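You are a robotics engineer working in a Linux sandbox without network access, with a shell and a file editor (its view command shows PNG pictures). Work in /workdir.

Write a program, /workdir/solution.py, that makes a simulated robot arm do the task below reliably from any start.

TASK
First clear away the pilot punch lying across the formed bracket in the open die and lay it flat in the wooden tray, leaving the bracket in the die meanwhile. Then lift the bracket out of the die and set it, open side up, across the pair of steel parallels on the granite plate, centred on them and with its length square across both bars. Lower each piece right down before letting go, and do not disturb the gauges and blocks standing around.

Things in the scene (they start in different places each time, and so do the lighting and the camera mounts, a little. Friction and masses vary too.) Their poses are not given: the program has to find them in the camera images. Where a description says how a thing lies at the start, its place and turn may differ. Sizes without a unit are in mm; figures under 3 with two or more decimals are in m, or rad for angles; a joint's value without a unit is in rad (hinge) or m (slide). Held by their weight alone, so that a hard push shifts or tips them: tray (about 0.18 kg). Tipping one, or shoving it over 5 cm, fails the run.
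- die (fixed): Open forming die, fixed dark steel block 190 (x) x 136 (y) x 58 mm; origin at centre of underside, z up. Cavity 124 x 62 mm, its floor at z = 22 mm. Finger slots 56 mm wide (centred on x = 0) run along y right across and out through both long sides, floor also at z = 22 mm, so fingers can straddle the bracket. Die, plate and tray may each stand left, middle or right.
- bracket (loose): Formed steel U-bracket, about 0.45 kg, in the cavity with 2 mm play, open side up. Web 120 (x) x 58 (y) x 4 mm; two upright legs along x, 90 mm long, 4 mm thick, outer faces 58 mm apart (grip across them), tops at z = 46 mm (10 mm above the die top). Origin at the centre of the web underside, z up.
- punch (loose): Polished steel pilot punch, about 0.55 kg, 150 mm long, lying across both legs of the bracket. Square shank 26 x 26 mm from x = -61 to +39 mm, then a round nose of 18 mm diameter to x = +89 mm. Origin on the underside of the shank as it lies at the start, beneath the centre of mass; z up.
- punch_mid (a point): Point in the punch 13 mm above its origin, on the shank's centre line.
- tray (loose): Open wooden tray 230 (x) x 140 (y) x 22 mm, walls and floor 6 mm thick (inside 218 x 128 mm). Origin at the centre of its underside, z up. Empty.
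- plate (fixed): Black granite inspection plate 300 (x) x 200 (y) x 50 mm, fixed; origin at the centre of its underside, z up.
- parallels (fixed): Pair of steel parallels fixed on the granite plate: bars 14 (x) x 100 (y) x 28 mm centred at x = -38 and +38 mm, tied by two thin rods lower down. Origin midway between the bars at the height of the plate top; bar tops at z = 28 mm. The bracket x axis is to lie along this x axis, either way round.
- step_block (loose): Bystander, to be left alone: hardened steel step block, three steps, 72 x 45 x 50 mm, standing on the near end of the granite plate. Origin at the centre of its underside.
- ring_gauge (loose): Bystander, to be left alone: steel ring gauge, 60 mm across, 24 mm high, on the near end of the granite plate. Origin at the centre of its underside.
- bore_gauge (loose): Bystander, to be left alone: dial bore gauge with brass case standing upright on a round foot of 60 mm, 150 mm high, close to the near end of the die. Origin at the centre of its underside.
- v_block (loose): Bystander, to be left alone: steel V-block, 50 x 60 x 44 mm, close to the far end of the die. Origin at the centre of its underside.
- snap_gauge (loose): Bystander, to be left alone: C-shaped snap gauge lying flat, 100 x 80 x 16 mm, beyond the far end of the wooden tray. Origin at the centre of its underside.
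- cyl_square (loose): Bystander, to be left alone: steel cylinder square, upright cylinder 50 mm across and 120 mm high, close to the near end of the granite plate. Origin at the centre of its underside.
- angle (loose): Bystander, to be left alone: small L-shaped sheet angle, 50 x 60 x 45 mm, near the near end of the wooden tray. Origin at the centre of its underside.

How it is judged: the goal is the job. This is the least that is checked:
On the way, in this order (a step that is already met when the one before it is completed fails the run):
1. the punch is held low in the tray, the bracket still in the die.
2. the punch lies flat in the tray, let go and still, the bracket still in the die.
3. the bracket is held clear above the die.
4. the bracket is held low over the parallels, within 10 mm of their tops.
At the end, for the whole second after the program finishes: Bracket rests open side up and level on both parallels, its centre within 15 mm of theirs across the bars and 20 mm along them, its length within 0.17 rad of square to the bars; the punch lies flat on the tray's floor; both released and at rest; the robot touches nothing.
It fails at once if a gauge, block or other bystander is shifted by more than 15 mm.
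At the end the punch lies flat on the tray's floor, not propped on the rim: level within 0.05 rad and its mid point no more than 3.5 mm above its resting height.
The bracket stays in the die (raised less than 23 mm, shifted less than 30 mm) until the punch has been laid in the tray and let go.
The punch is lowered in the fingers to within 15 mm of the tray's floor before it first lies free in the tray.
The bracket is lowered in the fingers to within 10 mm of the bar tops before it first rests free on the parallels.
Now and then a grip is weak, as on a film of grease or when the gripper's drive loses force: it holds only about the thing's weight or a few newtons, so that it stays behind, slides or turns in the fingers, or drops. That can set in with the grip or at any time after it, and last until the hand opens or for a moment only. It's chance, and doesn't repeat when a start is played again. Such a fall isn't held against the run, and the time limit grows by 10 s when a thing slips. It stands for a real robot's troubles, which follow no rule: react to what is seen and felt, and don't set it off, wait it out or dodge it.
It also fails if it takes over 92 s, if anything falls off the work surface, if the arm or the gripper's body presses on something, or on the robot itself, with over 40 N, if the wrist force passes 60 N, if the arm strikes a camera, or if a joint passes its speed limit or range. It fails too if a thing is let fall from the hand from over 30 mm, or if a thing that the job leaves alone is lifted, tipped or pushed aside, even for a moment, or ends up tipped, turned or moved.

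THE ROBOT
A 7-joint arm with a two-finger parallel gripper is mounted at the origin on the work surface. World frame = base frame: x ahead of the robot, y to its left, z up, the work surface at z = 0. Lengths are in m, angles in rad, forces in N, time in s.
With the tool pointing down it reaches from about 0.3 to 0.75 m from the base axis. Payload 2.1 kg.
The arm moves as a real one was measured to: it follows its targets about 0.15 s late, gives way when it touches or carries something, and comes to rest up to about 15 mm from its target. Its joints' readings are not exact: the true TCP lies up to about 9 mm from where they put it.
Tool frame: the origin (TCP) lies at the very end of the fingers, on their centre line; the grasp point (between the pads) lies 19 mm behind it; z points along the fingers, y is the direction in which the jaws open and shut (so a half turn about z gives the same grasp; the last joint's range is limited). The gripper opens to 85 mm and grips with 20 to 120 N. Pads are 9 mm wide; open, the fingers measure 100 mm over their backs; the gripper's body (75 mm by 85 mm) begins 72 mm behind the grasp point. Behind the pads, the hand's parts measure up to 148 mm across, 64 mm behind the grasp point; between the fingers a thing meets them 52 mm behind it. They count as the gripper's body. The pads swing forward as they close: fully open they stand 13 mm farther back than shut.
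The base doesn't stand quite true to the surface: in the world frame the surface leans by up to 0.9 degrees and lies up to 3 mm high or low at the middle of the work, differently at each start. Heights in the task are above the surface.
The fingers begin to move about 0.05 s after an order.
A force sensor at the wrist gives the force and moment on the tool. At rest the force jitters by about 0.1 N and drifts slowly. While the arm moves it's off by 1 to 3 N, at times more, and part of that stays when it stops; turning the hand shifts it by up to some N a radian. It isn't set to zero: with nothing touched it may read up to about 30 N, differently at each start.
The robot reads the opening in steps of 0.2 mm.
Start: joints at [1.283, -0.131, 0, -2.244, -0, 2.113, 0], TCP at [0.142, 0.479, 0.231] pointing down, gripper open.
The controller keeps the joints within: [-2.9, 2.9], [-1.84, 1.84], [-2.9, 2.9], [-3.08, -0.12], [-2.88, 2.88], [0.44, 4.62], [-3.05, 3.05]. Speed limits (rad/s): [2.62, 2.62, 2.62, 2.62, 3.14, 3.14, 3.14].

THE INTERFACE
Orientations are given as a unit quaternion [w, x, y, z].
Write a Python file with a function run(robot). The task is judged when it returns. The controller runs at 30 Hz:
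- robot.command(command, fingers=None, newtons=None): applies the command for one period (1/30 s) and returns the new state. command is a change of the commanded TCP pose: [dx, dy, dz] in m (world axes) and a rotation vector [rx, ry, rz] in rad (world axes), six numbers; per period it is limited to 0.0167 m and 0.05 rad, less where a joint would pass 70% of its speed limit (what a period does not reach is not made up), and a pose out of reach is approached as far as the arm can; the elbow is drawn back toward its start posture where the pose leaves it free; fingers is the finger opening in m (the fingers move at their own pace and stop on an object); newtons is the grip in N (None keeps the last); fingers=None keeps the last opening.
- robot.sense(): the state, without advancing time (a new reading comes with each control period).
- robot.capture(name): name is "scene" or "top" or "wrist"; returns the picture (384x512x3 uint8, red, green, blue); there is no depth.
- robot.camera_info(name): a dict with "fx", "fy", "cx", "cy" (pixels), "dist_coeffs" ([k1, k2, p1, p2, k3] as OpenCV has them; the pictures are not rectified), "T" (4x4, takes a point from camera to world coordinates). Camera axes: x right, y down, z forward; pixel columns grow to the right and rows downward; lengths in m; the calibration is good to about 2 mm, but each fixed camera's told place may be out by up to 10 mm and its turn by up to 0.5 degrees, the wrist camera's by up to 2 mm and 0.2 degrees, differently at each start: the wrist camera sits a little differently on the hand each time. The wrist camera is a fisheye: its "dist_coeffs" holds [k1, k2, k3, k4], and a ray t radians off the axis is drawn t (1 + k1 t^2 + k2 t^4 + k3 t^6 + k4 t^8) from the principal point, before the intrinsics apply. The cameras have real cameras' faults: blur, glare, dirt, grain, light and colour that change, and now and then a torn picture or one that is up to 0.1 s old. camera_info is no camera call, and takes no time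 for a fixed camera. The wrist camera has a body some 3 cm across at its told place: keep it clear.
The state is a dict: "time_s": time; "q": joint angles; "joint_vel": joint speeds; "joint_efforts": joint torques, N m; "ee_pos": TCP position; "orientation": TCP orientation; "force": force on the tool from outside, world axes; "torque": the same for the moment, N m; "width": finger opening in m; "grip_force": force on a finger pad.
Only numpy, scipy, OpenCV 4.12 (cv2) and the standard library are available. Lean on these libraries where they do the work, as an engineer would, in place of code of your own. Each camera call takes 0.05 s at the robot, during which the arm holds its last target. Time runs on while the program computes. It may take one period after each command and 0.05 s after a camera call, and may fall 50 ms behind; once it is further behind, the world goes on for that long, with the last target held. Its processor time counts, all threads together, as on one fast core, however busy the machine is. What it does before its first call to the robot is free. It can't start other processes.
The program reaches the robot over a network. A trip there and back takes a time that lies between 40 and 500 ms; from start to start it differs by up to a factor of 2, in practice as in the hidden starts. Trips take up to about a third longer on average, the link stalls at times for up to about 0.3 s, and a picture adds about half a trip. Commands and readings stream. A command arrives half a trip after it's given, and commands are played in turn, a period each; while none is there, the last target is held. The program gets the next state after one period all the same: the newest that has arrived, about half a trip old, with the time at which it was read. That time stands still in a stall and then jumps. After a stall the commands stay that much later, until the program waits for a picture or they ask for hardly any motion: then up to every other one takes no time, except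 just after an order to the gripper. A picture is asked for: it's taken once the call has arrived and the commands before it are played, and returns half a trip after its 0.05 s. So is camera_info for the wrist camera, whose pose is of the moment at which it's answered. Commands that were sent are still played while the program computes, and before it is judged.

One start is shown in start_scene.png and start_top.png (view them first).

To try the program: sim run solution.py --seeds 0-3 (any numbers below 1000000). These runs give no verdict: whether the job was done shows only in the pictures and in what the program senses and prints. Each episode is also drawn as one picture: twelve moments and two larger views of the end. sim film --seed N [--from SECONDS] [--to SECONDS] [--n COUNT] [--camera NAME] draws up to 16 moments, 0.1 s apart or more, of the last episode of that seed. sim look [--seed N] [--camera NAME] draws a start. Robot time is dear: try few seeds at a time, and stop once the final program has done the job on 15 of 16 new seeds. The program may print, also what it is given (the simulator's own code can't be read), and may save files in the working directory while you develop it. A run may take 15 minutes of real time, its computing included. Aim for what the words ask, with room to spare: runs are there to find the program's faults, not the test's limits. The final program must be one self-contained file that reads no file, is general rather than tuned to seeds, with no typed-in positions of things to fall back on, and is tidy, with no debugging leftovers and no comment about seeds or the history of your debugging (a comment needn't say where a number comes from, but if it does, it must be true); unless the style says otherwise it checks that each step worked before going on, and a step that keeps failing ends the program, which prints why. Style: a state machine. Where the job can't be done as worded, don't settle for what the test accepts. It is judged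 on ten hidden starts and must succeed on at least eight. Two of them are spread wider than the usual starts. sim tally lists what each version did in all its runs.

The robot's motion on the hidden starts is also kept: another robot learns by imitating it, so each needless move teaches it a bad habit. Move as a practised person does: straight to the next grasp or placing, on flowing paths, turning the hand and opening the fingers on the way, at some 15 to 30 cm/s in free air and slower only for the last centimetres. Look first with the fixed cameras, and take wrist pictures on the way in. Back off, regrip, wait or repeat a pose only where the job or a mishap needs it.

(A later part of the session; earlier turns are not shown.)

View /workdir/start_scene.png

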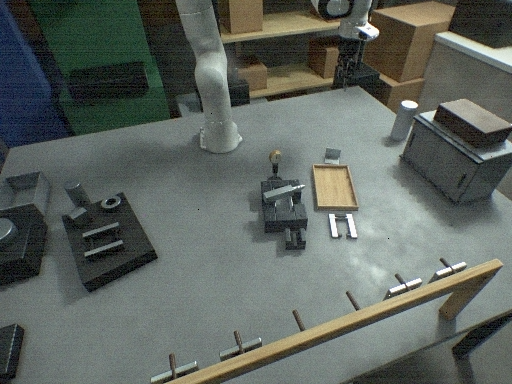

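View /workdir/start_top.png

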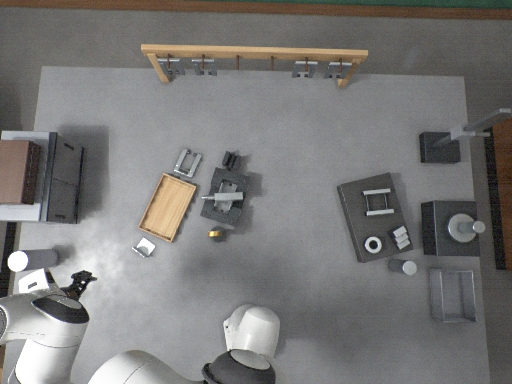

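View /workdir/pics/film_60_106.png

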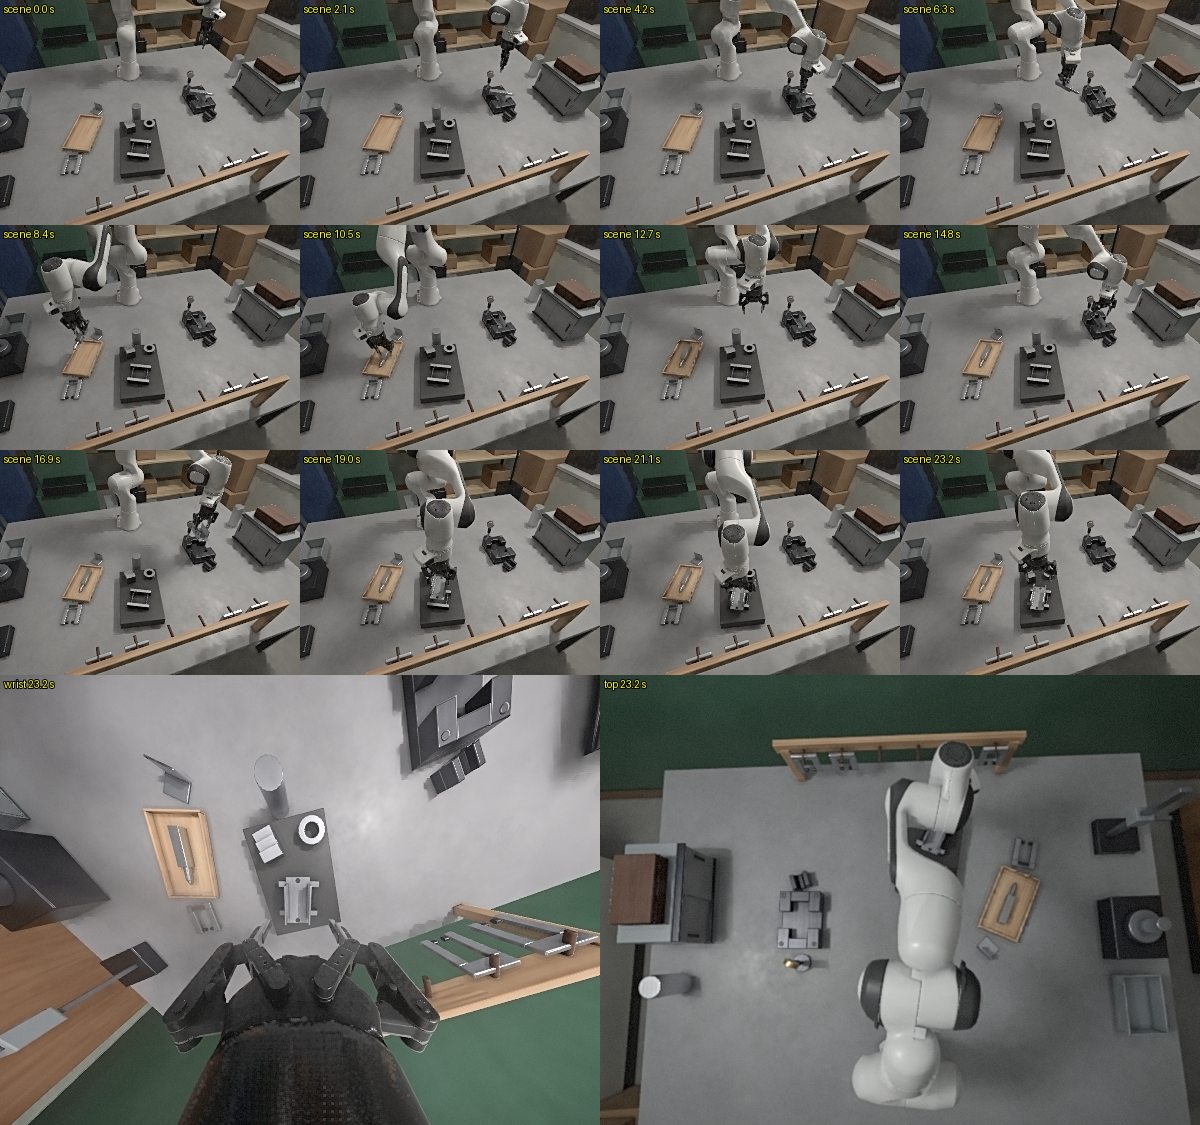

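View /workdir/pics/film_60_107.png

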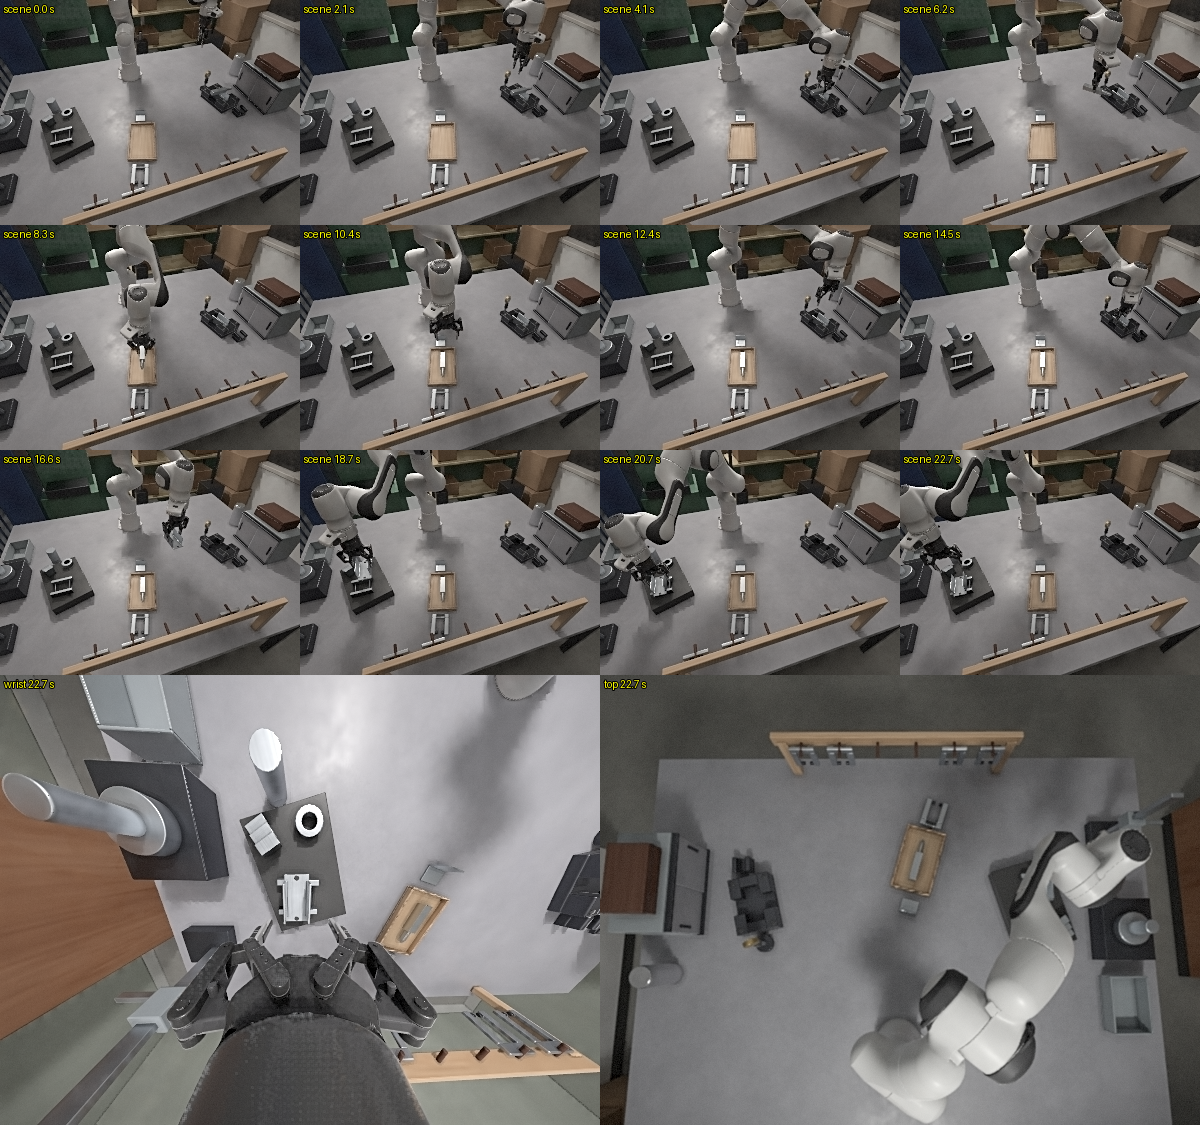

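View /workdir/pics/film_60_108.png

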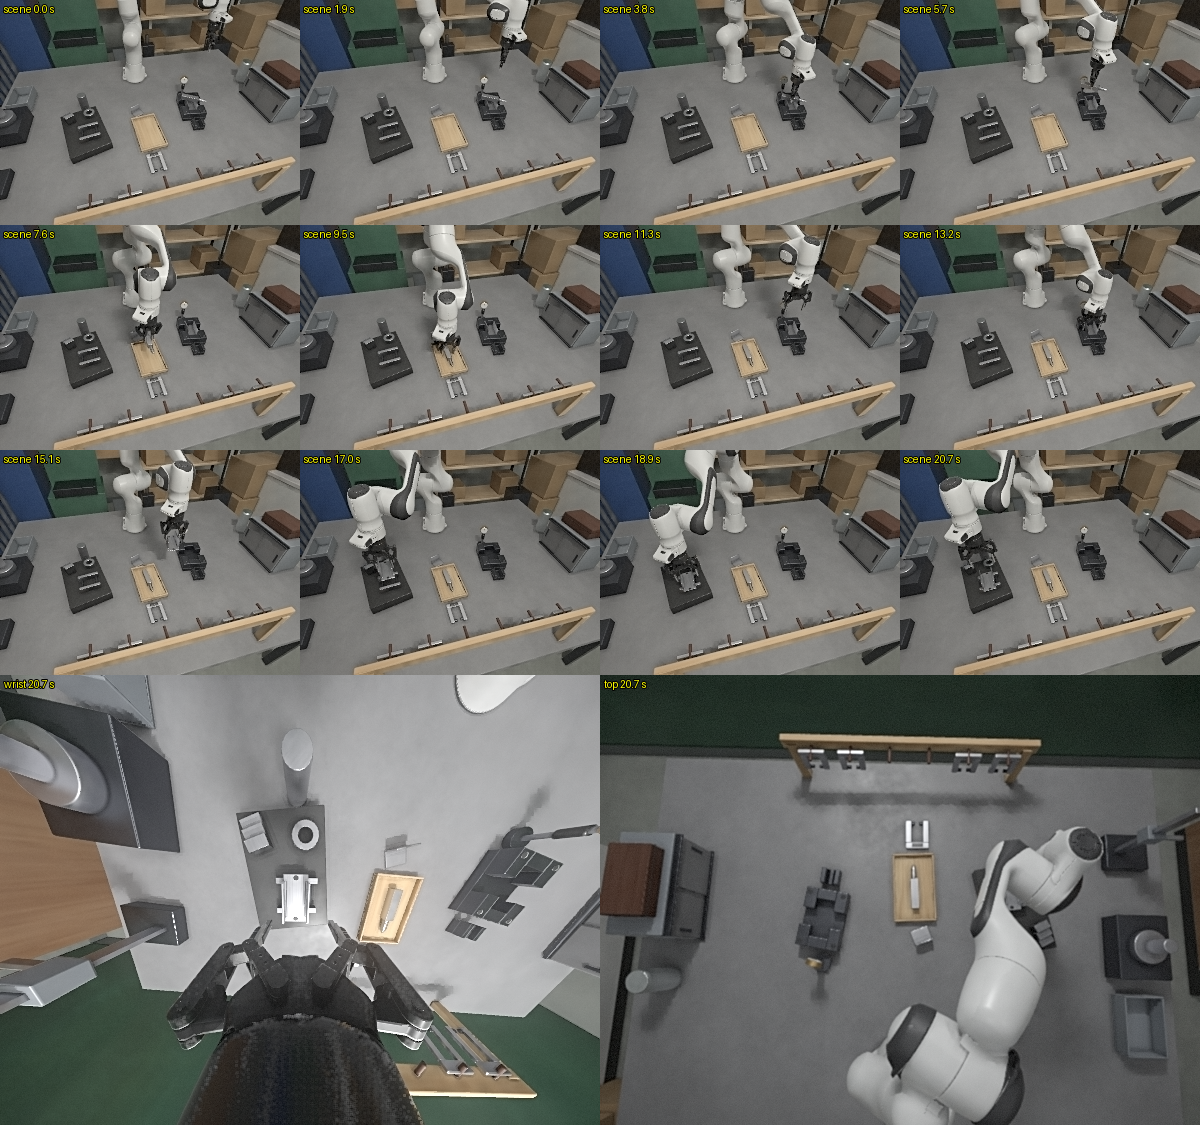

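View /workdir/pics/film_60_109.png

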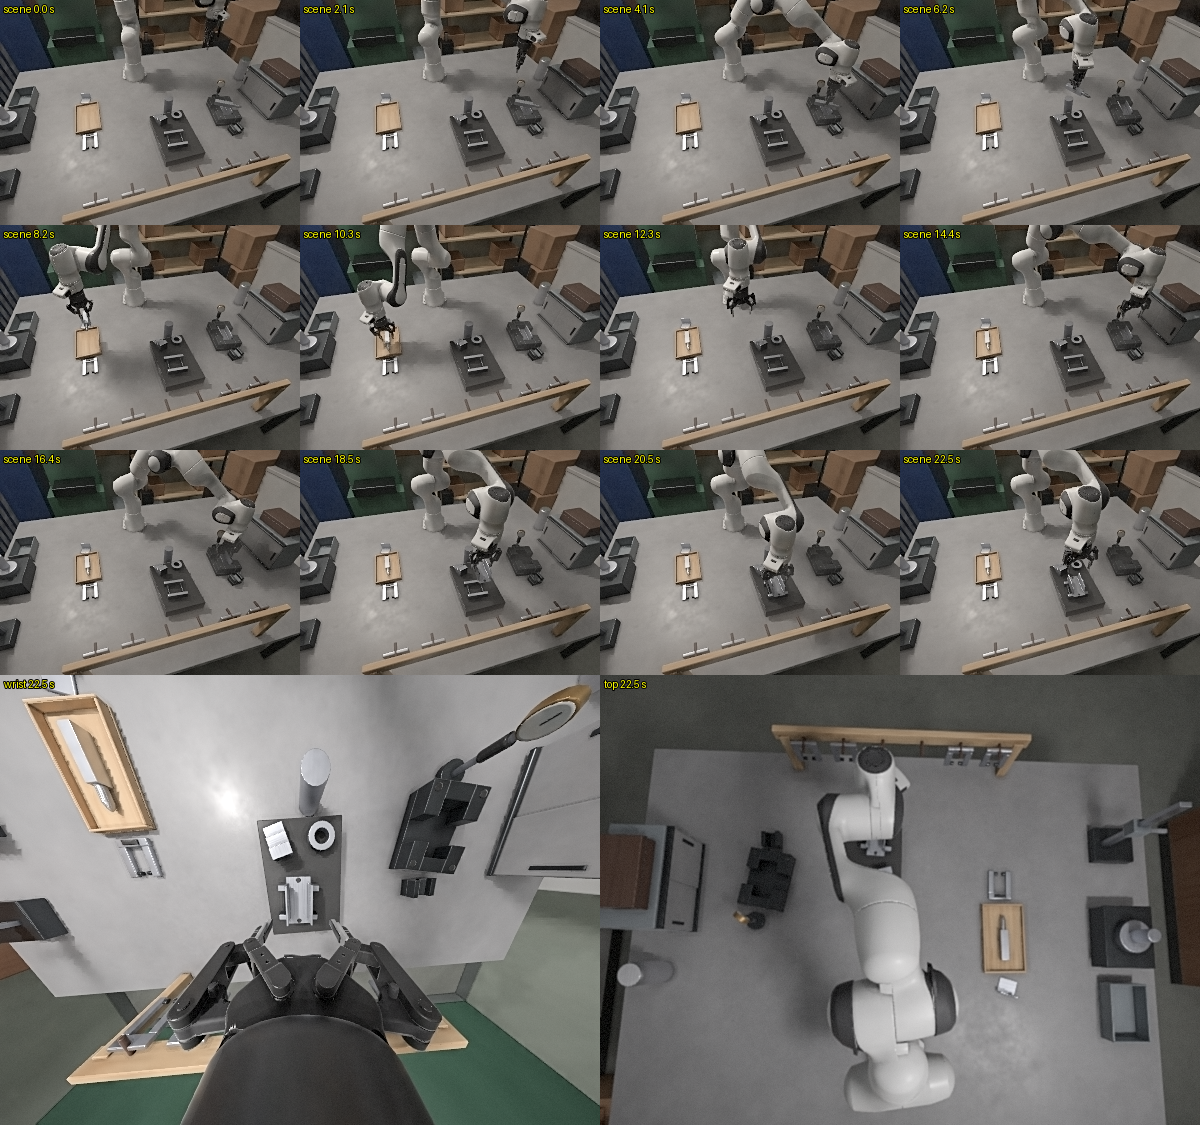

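```bash
cd /workdir && sim run solution.py --seeds 110-115
```

```text
seed 110: ran (22.02 s, 0.53 s of it while the program computed)
  peaks (forces smoothed over 0.04 s; joint_speed as a share of its limit): {'wrist_N': 9.4, 'joint_speed': 0.39}
  printed:
    Done: the punch is in the tray and the bracket on the parallels.
seed 111: ran (20.56 s, 0.53 s of it while the program computed)
  peaks (forces smoothed over 0.04 s; joint_speed as a share of its limit): {'wrist_N': 10.07, 'joint_speed': 0.27}
  printed:
    Done: the punch is in the tray and the bracket on the parallels.
seed 112: ran (20.32 s, 0.51 s of it while the program computed)
  peaks (forces smoothed over 0.04 s; joint_speed as a share of its limit): {'wrist_N': 13.43, 'joint_speed': 0.33}
  printed:
    Done: the punch is in the tray and the bracket on the parallels.
seed 113: ran (24.95 s, 0.51 s of it while the program computed)
  peaks (forces smoothed over 0.04 s; joint_speed as a share of its limit): {'wrist_N': 12.85, 'joint_speed': 0.4}
  printed:
    17.2 s, the grip on the bracket went weak
    Done: the punch is in the tray and the bracket on the parallels.
seed 114: ran (23.73 s, 0.52 s of it while the program computed)
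  peaks (forces smoothed over 0.04 s; joint_speed as a share of its limit): {'wrist_N': 15.5, 'joint_speed': 0.32}
  printed:
    Done: the punch is in the tray and the bracket on the parallels.
seed 115: ran (21.52 s, 0.48 s of it while the program computed)
  peaks (forces smoothed over 0.04 s; joint_speed as a share of its limit): {'wrist_N': 11.2, 'joint_speed': 0.49}
  printed:
    Done: the punch is in the tray and the bracket on the parallels.
seed 110 drawn, picture: /workdir/pics/film_66_110.png
seed 111 drawn, picture: /workdir/pics/film_66_111.png
seed 112 drawn, picture: /workdir/pics/film_66_112.png
seed 113 drawn, picture: /workdir/pics/film_66_113.png
seed 114 drawn, picture: /workdir/pics/film_66_114.png
seed 115 drawn, picture: /workdir/pics/film_66_115.png
6 run
```

View /workdir/pics/film_66_110.png

View /workdir/pics/film_66_111.png

View /workdir/pics/film_66_112.png

View /workdir/pics/film_66_113.png

View /workdir/pics/film_66_114.png

View /workdir/pics/film_66_115.png

```bash
cd /workdir && sim tally; grep -nE "open\(|seed|import " solution.py
```

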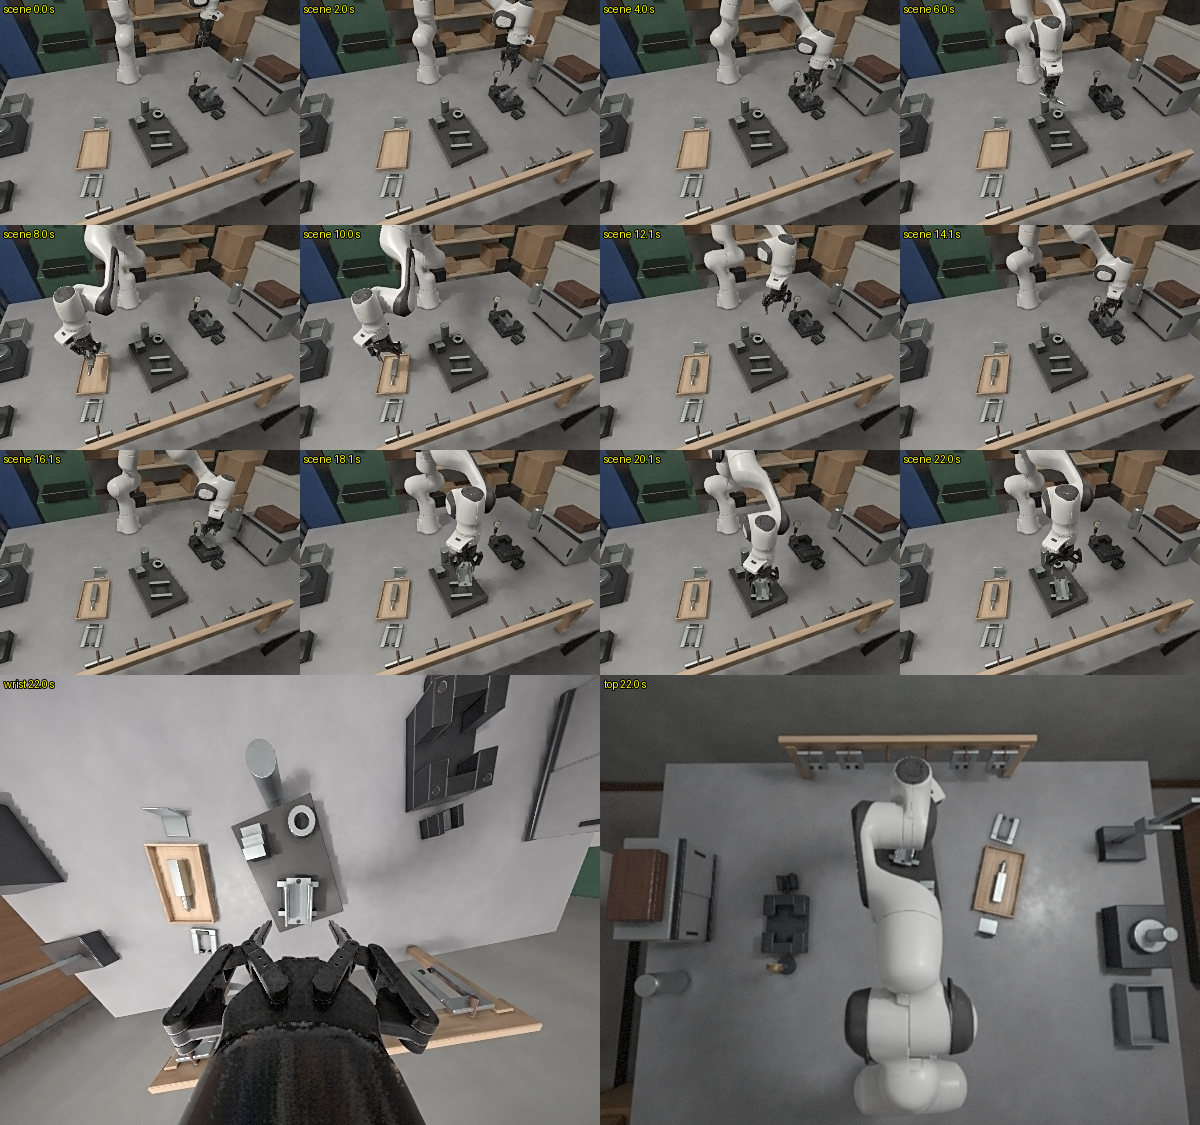

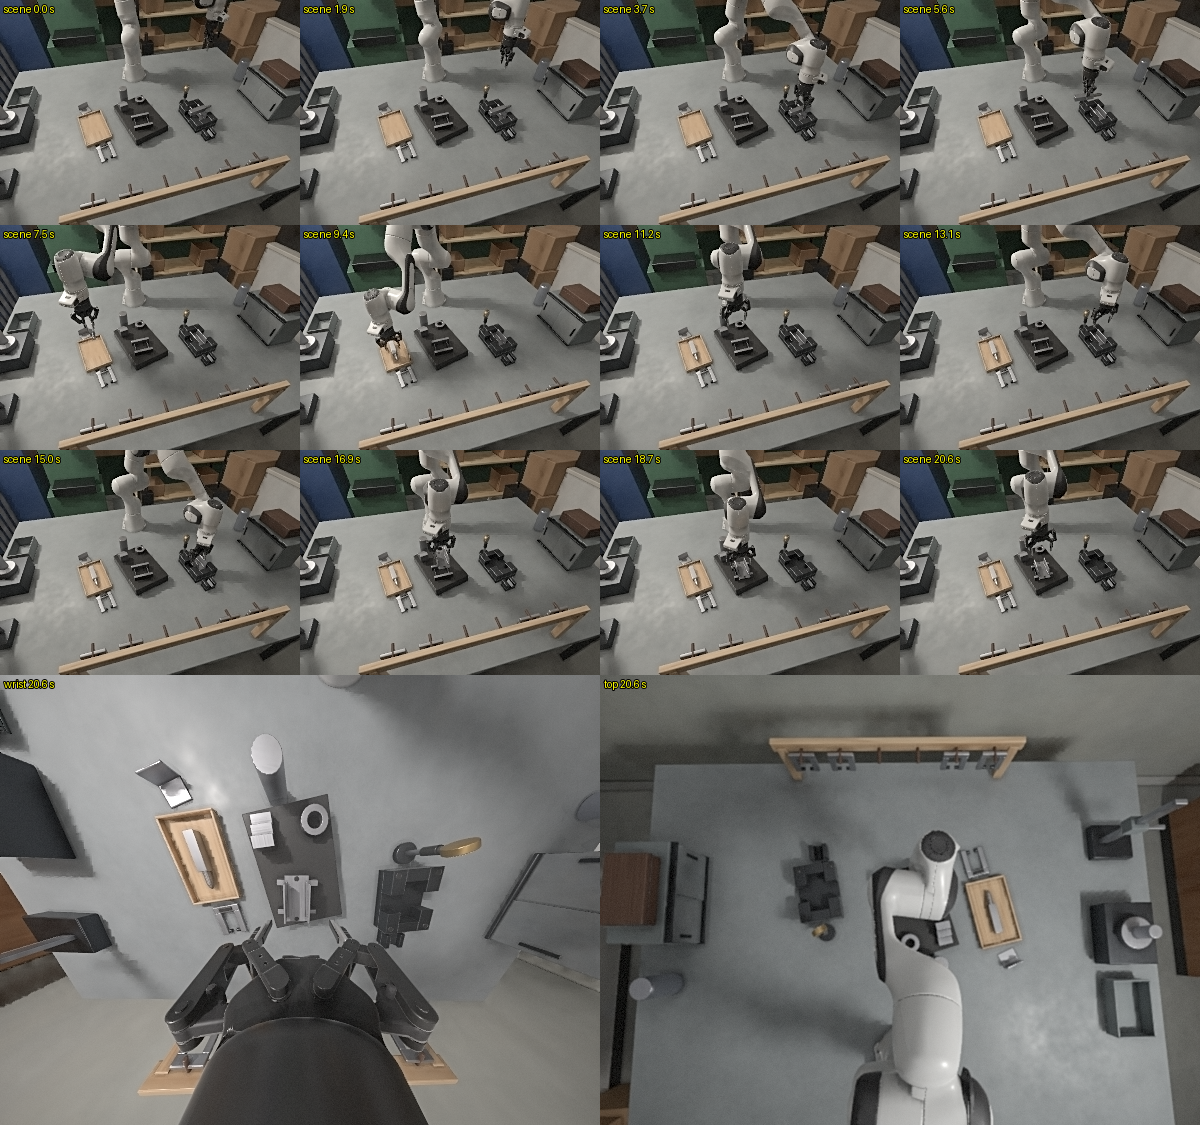

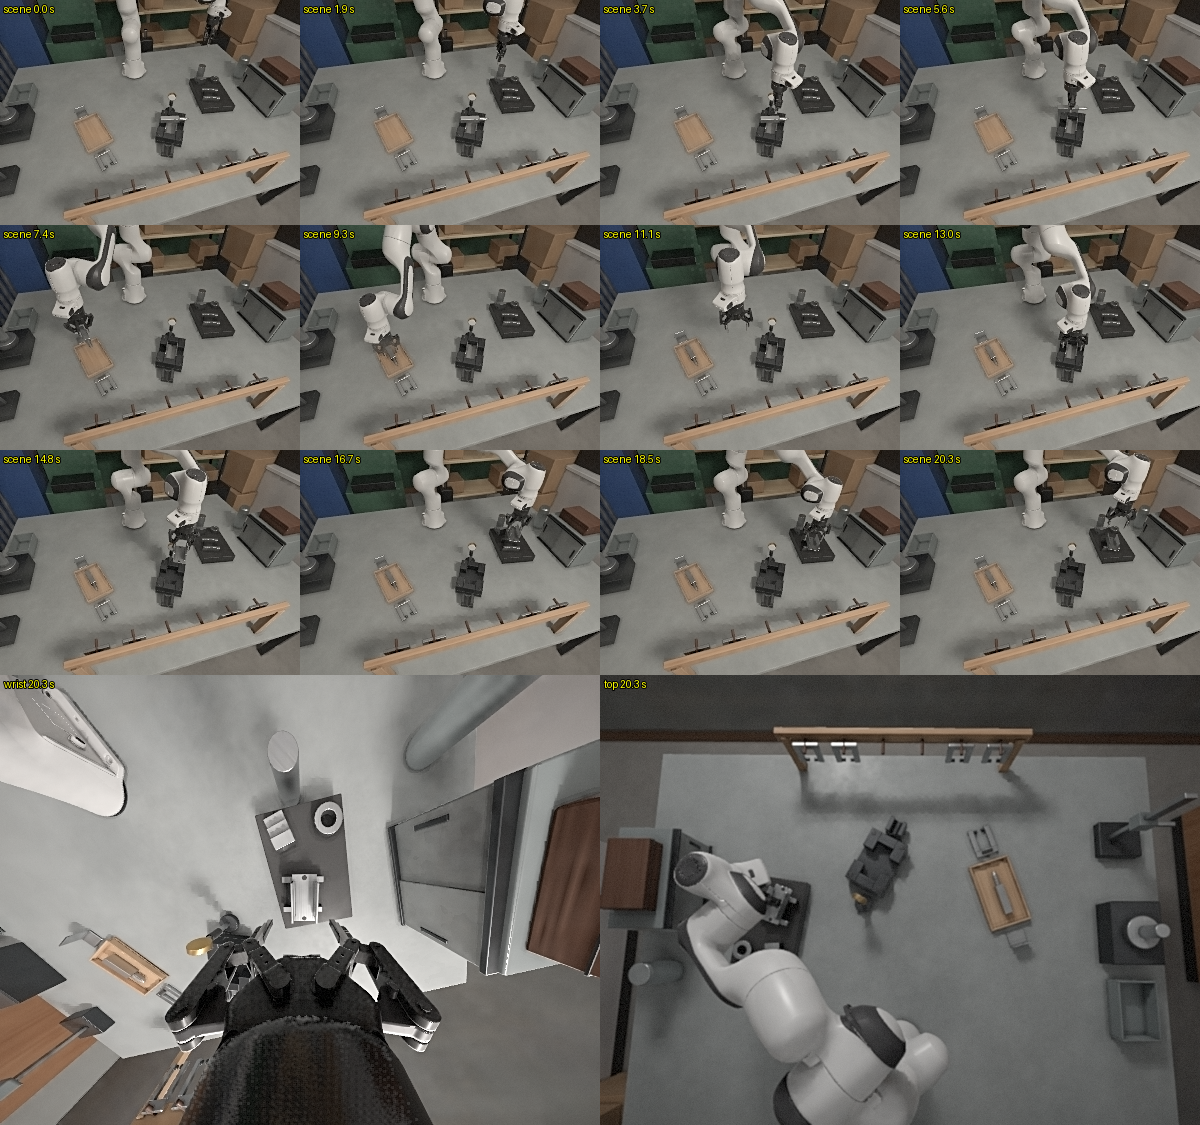

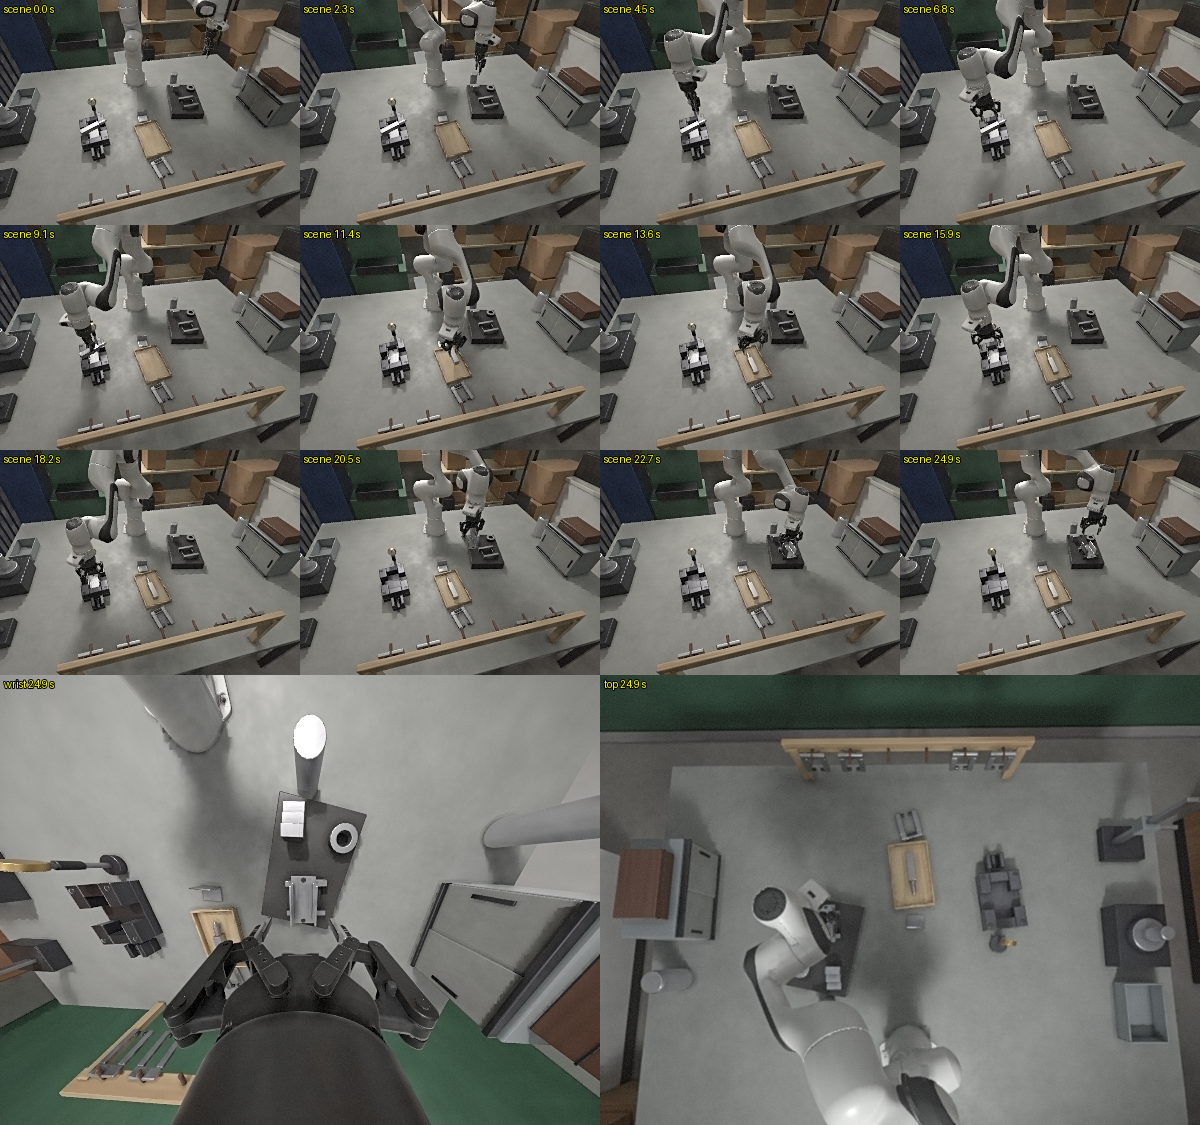

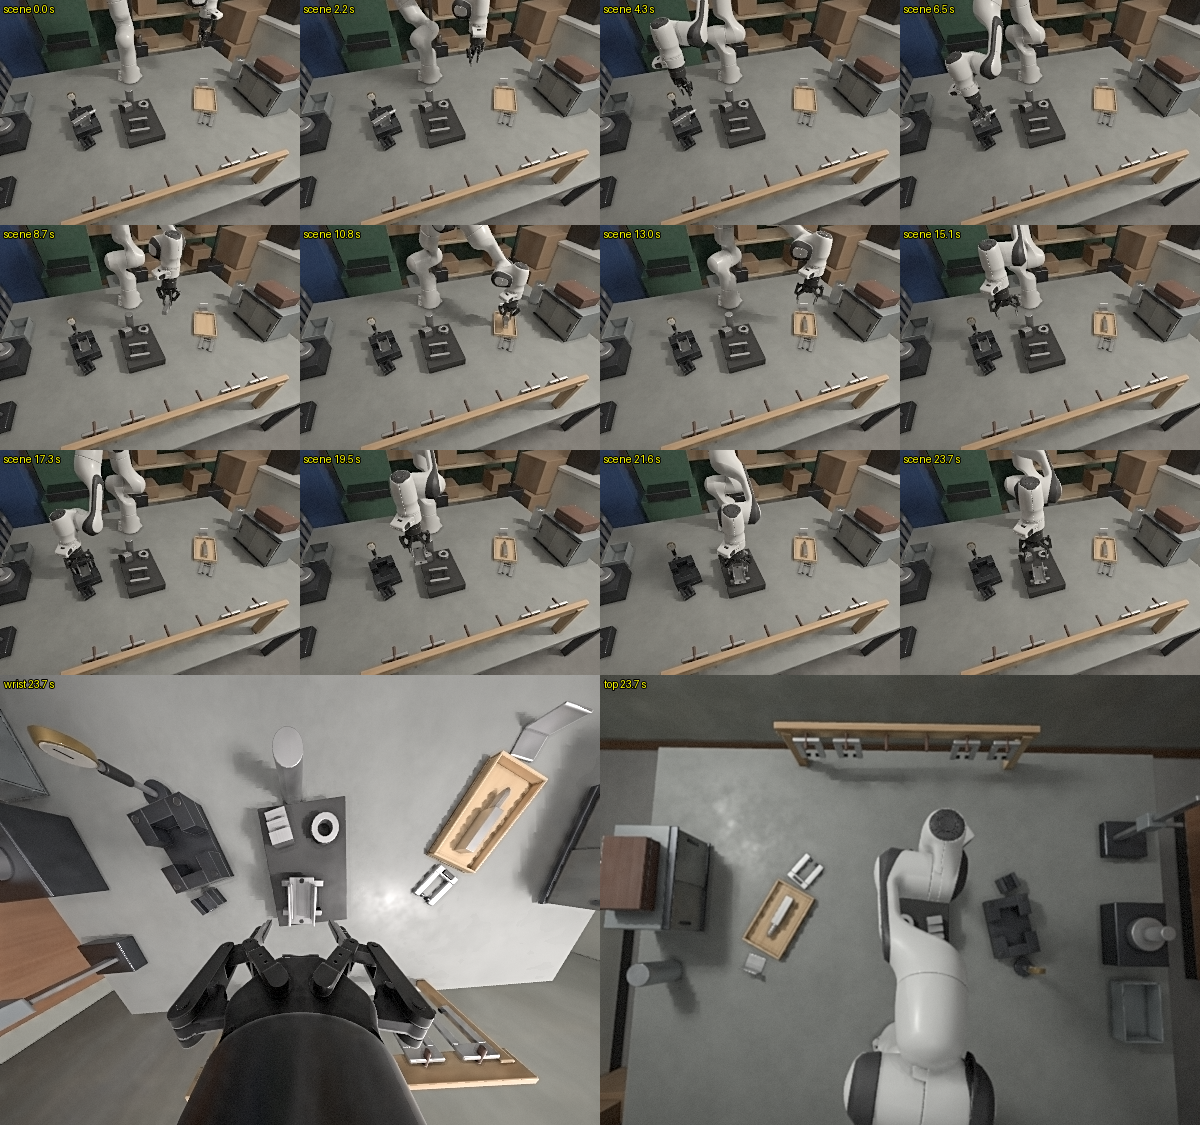

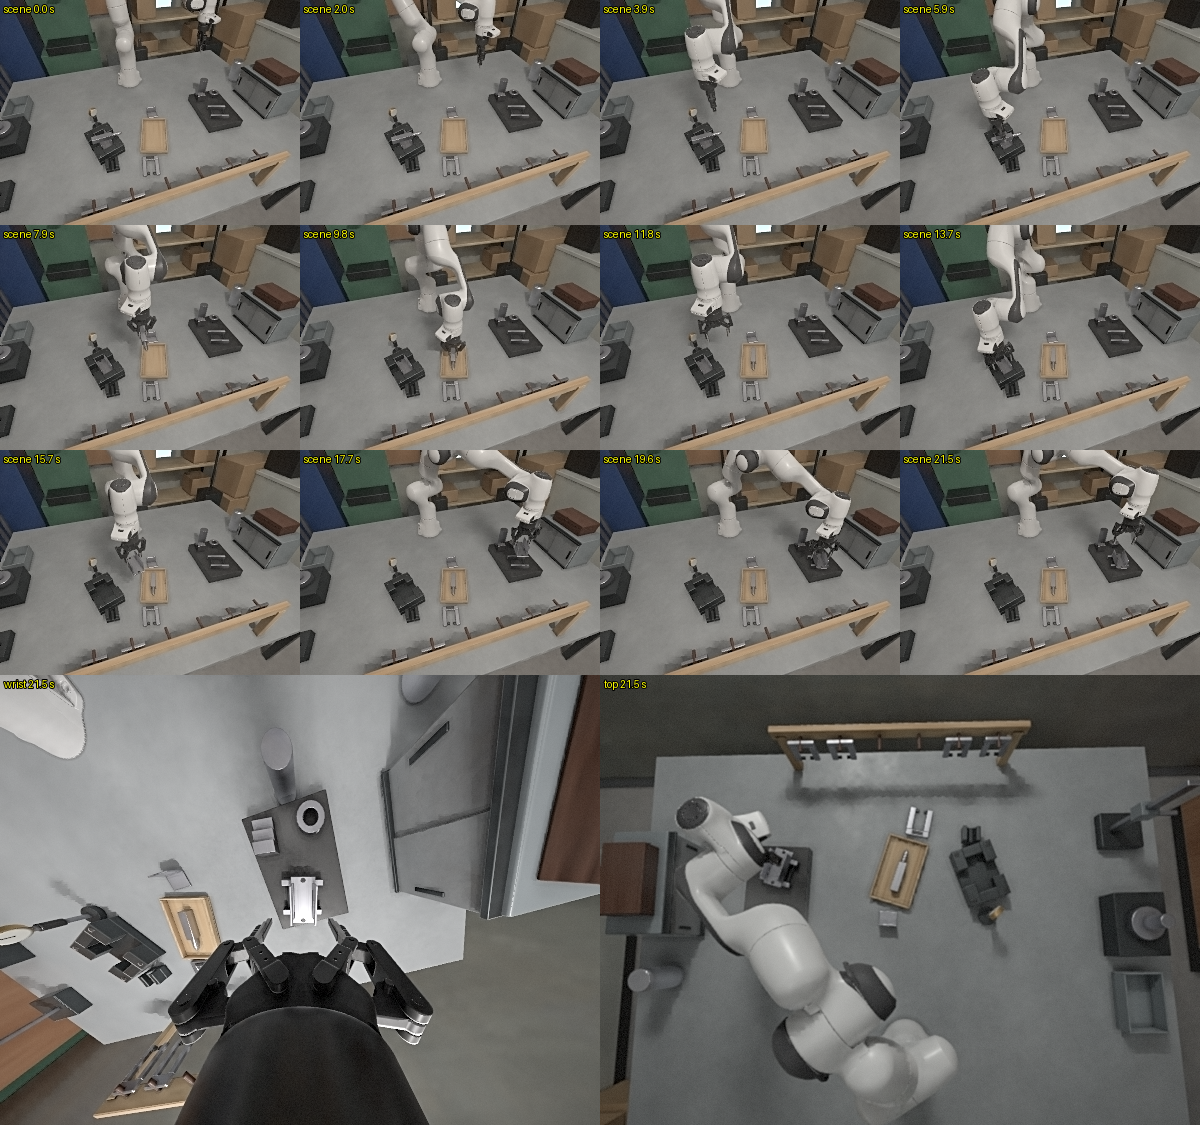

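```text
version 1, dev/cap.py: 2 runs, on seeds 0-1; peak wrist force 0 N, highest fall 0 mm, largest shift of a thing to be left alone 0 mm
version 2, dev/cap.py: 16 runs, on seeds 0-15; peak wrist force 0 N, highest fall 0 mm, largest shift of a thing to be left alone 0 mm
version 3, dev/ex.py: 4 runs, on seeds 0-3; peak wrist force 2 N, highest fall 0 mm, largest shift of a thing to be left alone 0 mm
version 4, dev/logged.py: 2 runs, on seeds 0-1; peak wrist force 19 N, highest fall 0 mm, largest shift of a thing to be left alone 0 mm
version 5, dev/logged.py: 4 runs, on seeds 1-4; peak wrist force 24 N, highest fall 1 mm, largest shift of a thing to be left alone 0 mm
version 6, dev/logged.py: 6 runs, on seeds 4-9; peak wrist force 16 N, highest fall 0 mm, largest shift of a thing to be left alone 0 mm
version 7, dev/injected.py: 6 runs, on seeds 10-15; peak wrist force 31 N, highest fall 135 mm, largest shift of a thing to be left alone 11 mm
version 8, dev/injected2.py: 3 runs, on seeds 16-18; peak wrist force 15 N, highest fall 0 mm, largest shift of a thing to be left alone 0 mm
version 9, dev/injected.py: 3 runs, on seeds 13,19-20; peak wrist force 16 N, highest fall 150 mm, largest shift of a thing to be left alone 0 mm
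version 10, dev/injected.py: 2 runs, on seeds 13,19; peak wrist force 17 N, highest fall 156 mm, largest shift of a thing to be left alone 0 mm
version 11, dev/logged.py: 2 runs, on seeds 6,21; peak wrist force 13 N, highest fall 0 mm, largest shift of a thing to be left alone 0 mm
version 12, solution.py as it stands: 16 runs, on seeds 100-115; peak wrist force 16 N, highest fall 0 mm, largest shift of a thing to be left alone 0 mm
7:import copy
8:import itertools
9:from collections import Counter, deque, namedtuple
11:import cv2
12:import numpy as np
13:from scipy.ndimage import maximum_filter1d
14:from scipy.spatial.transform import Rotation
```

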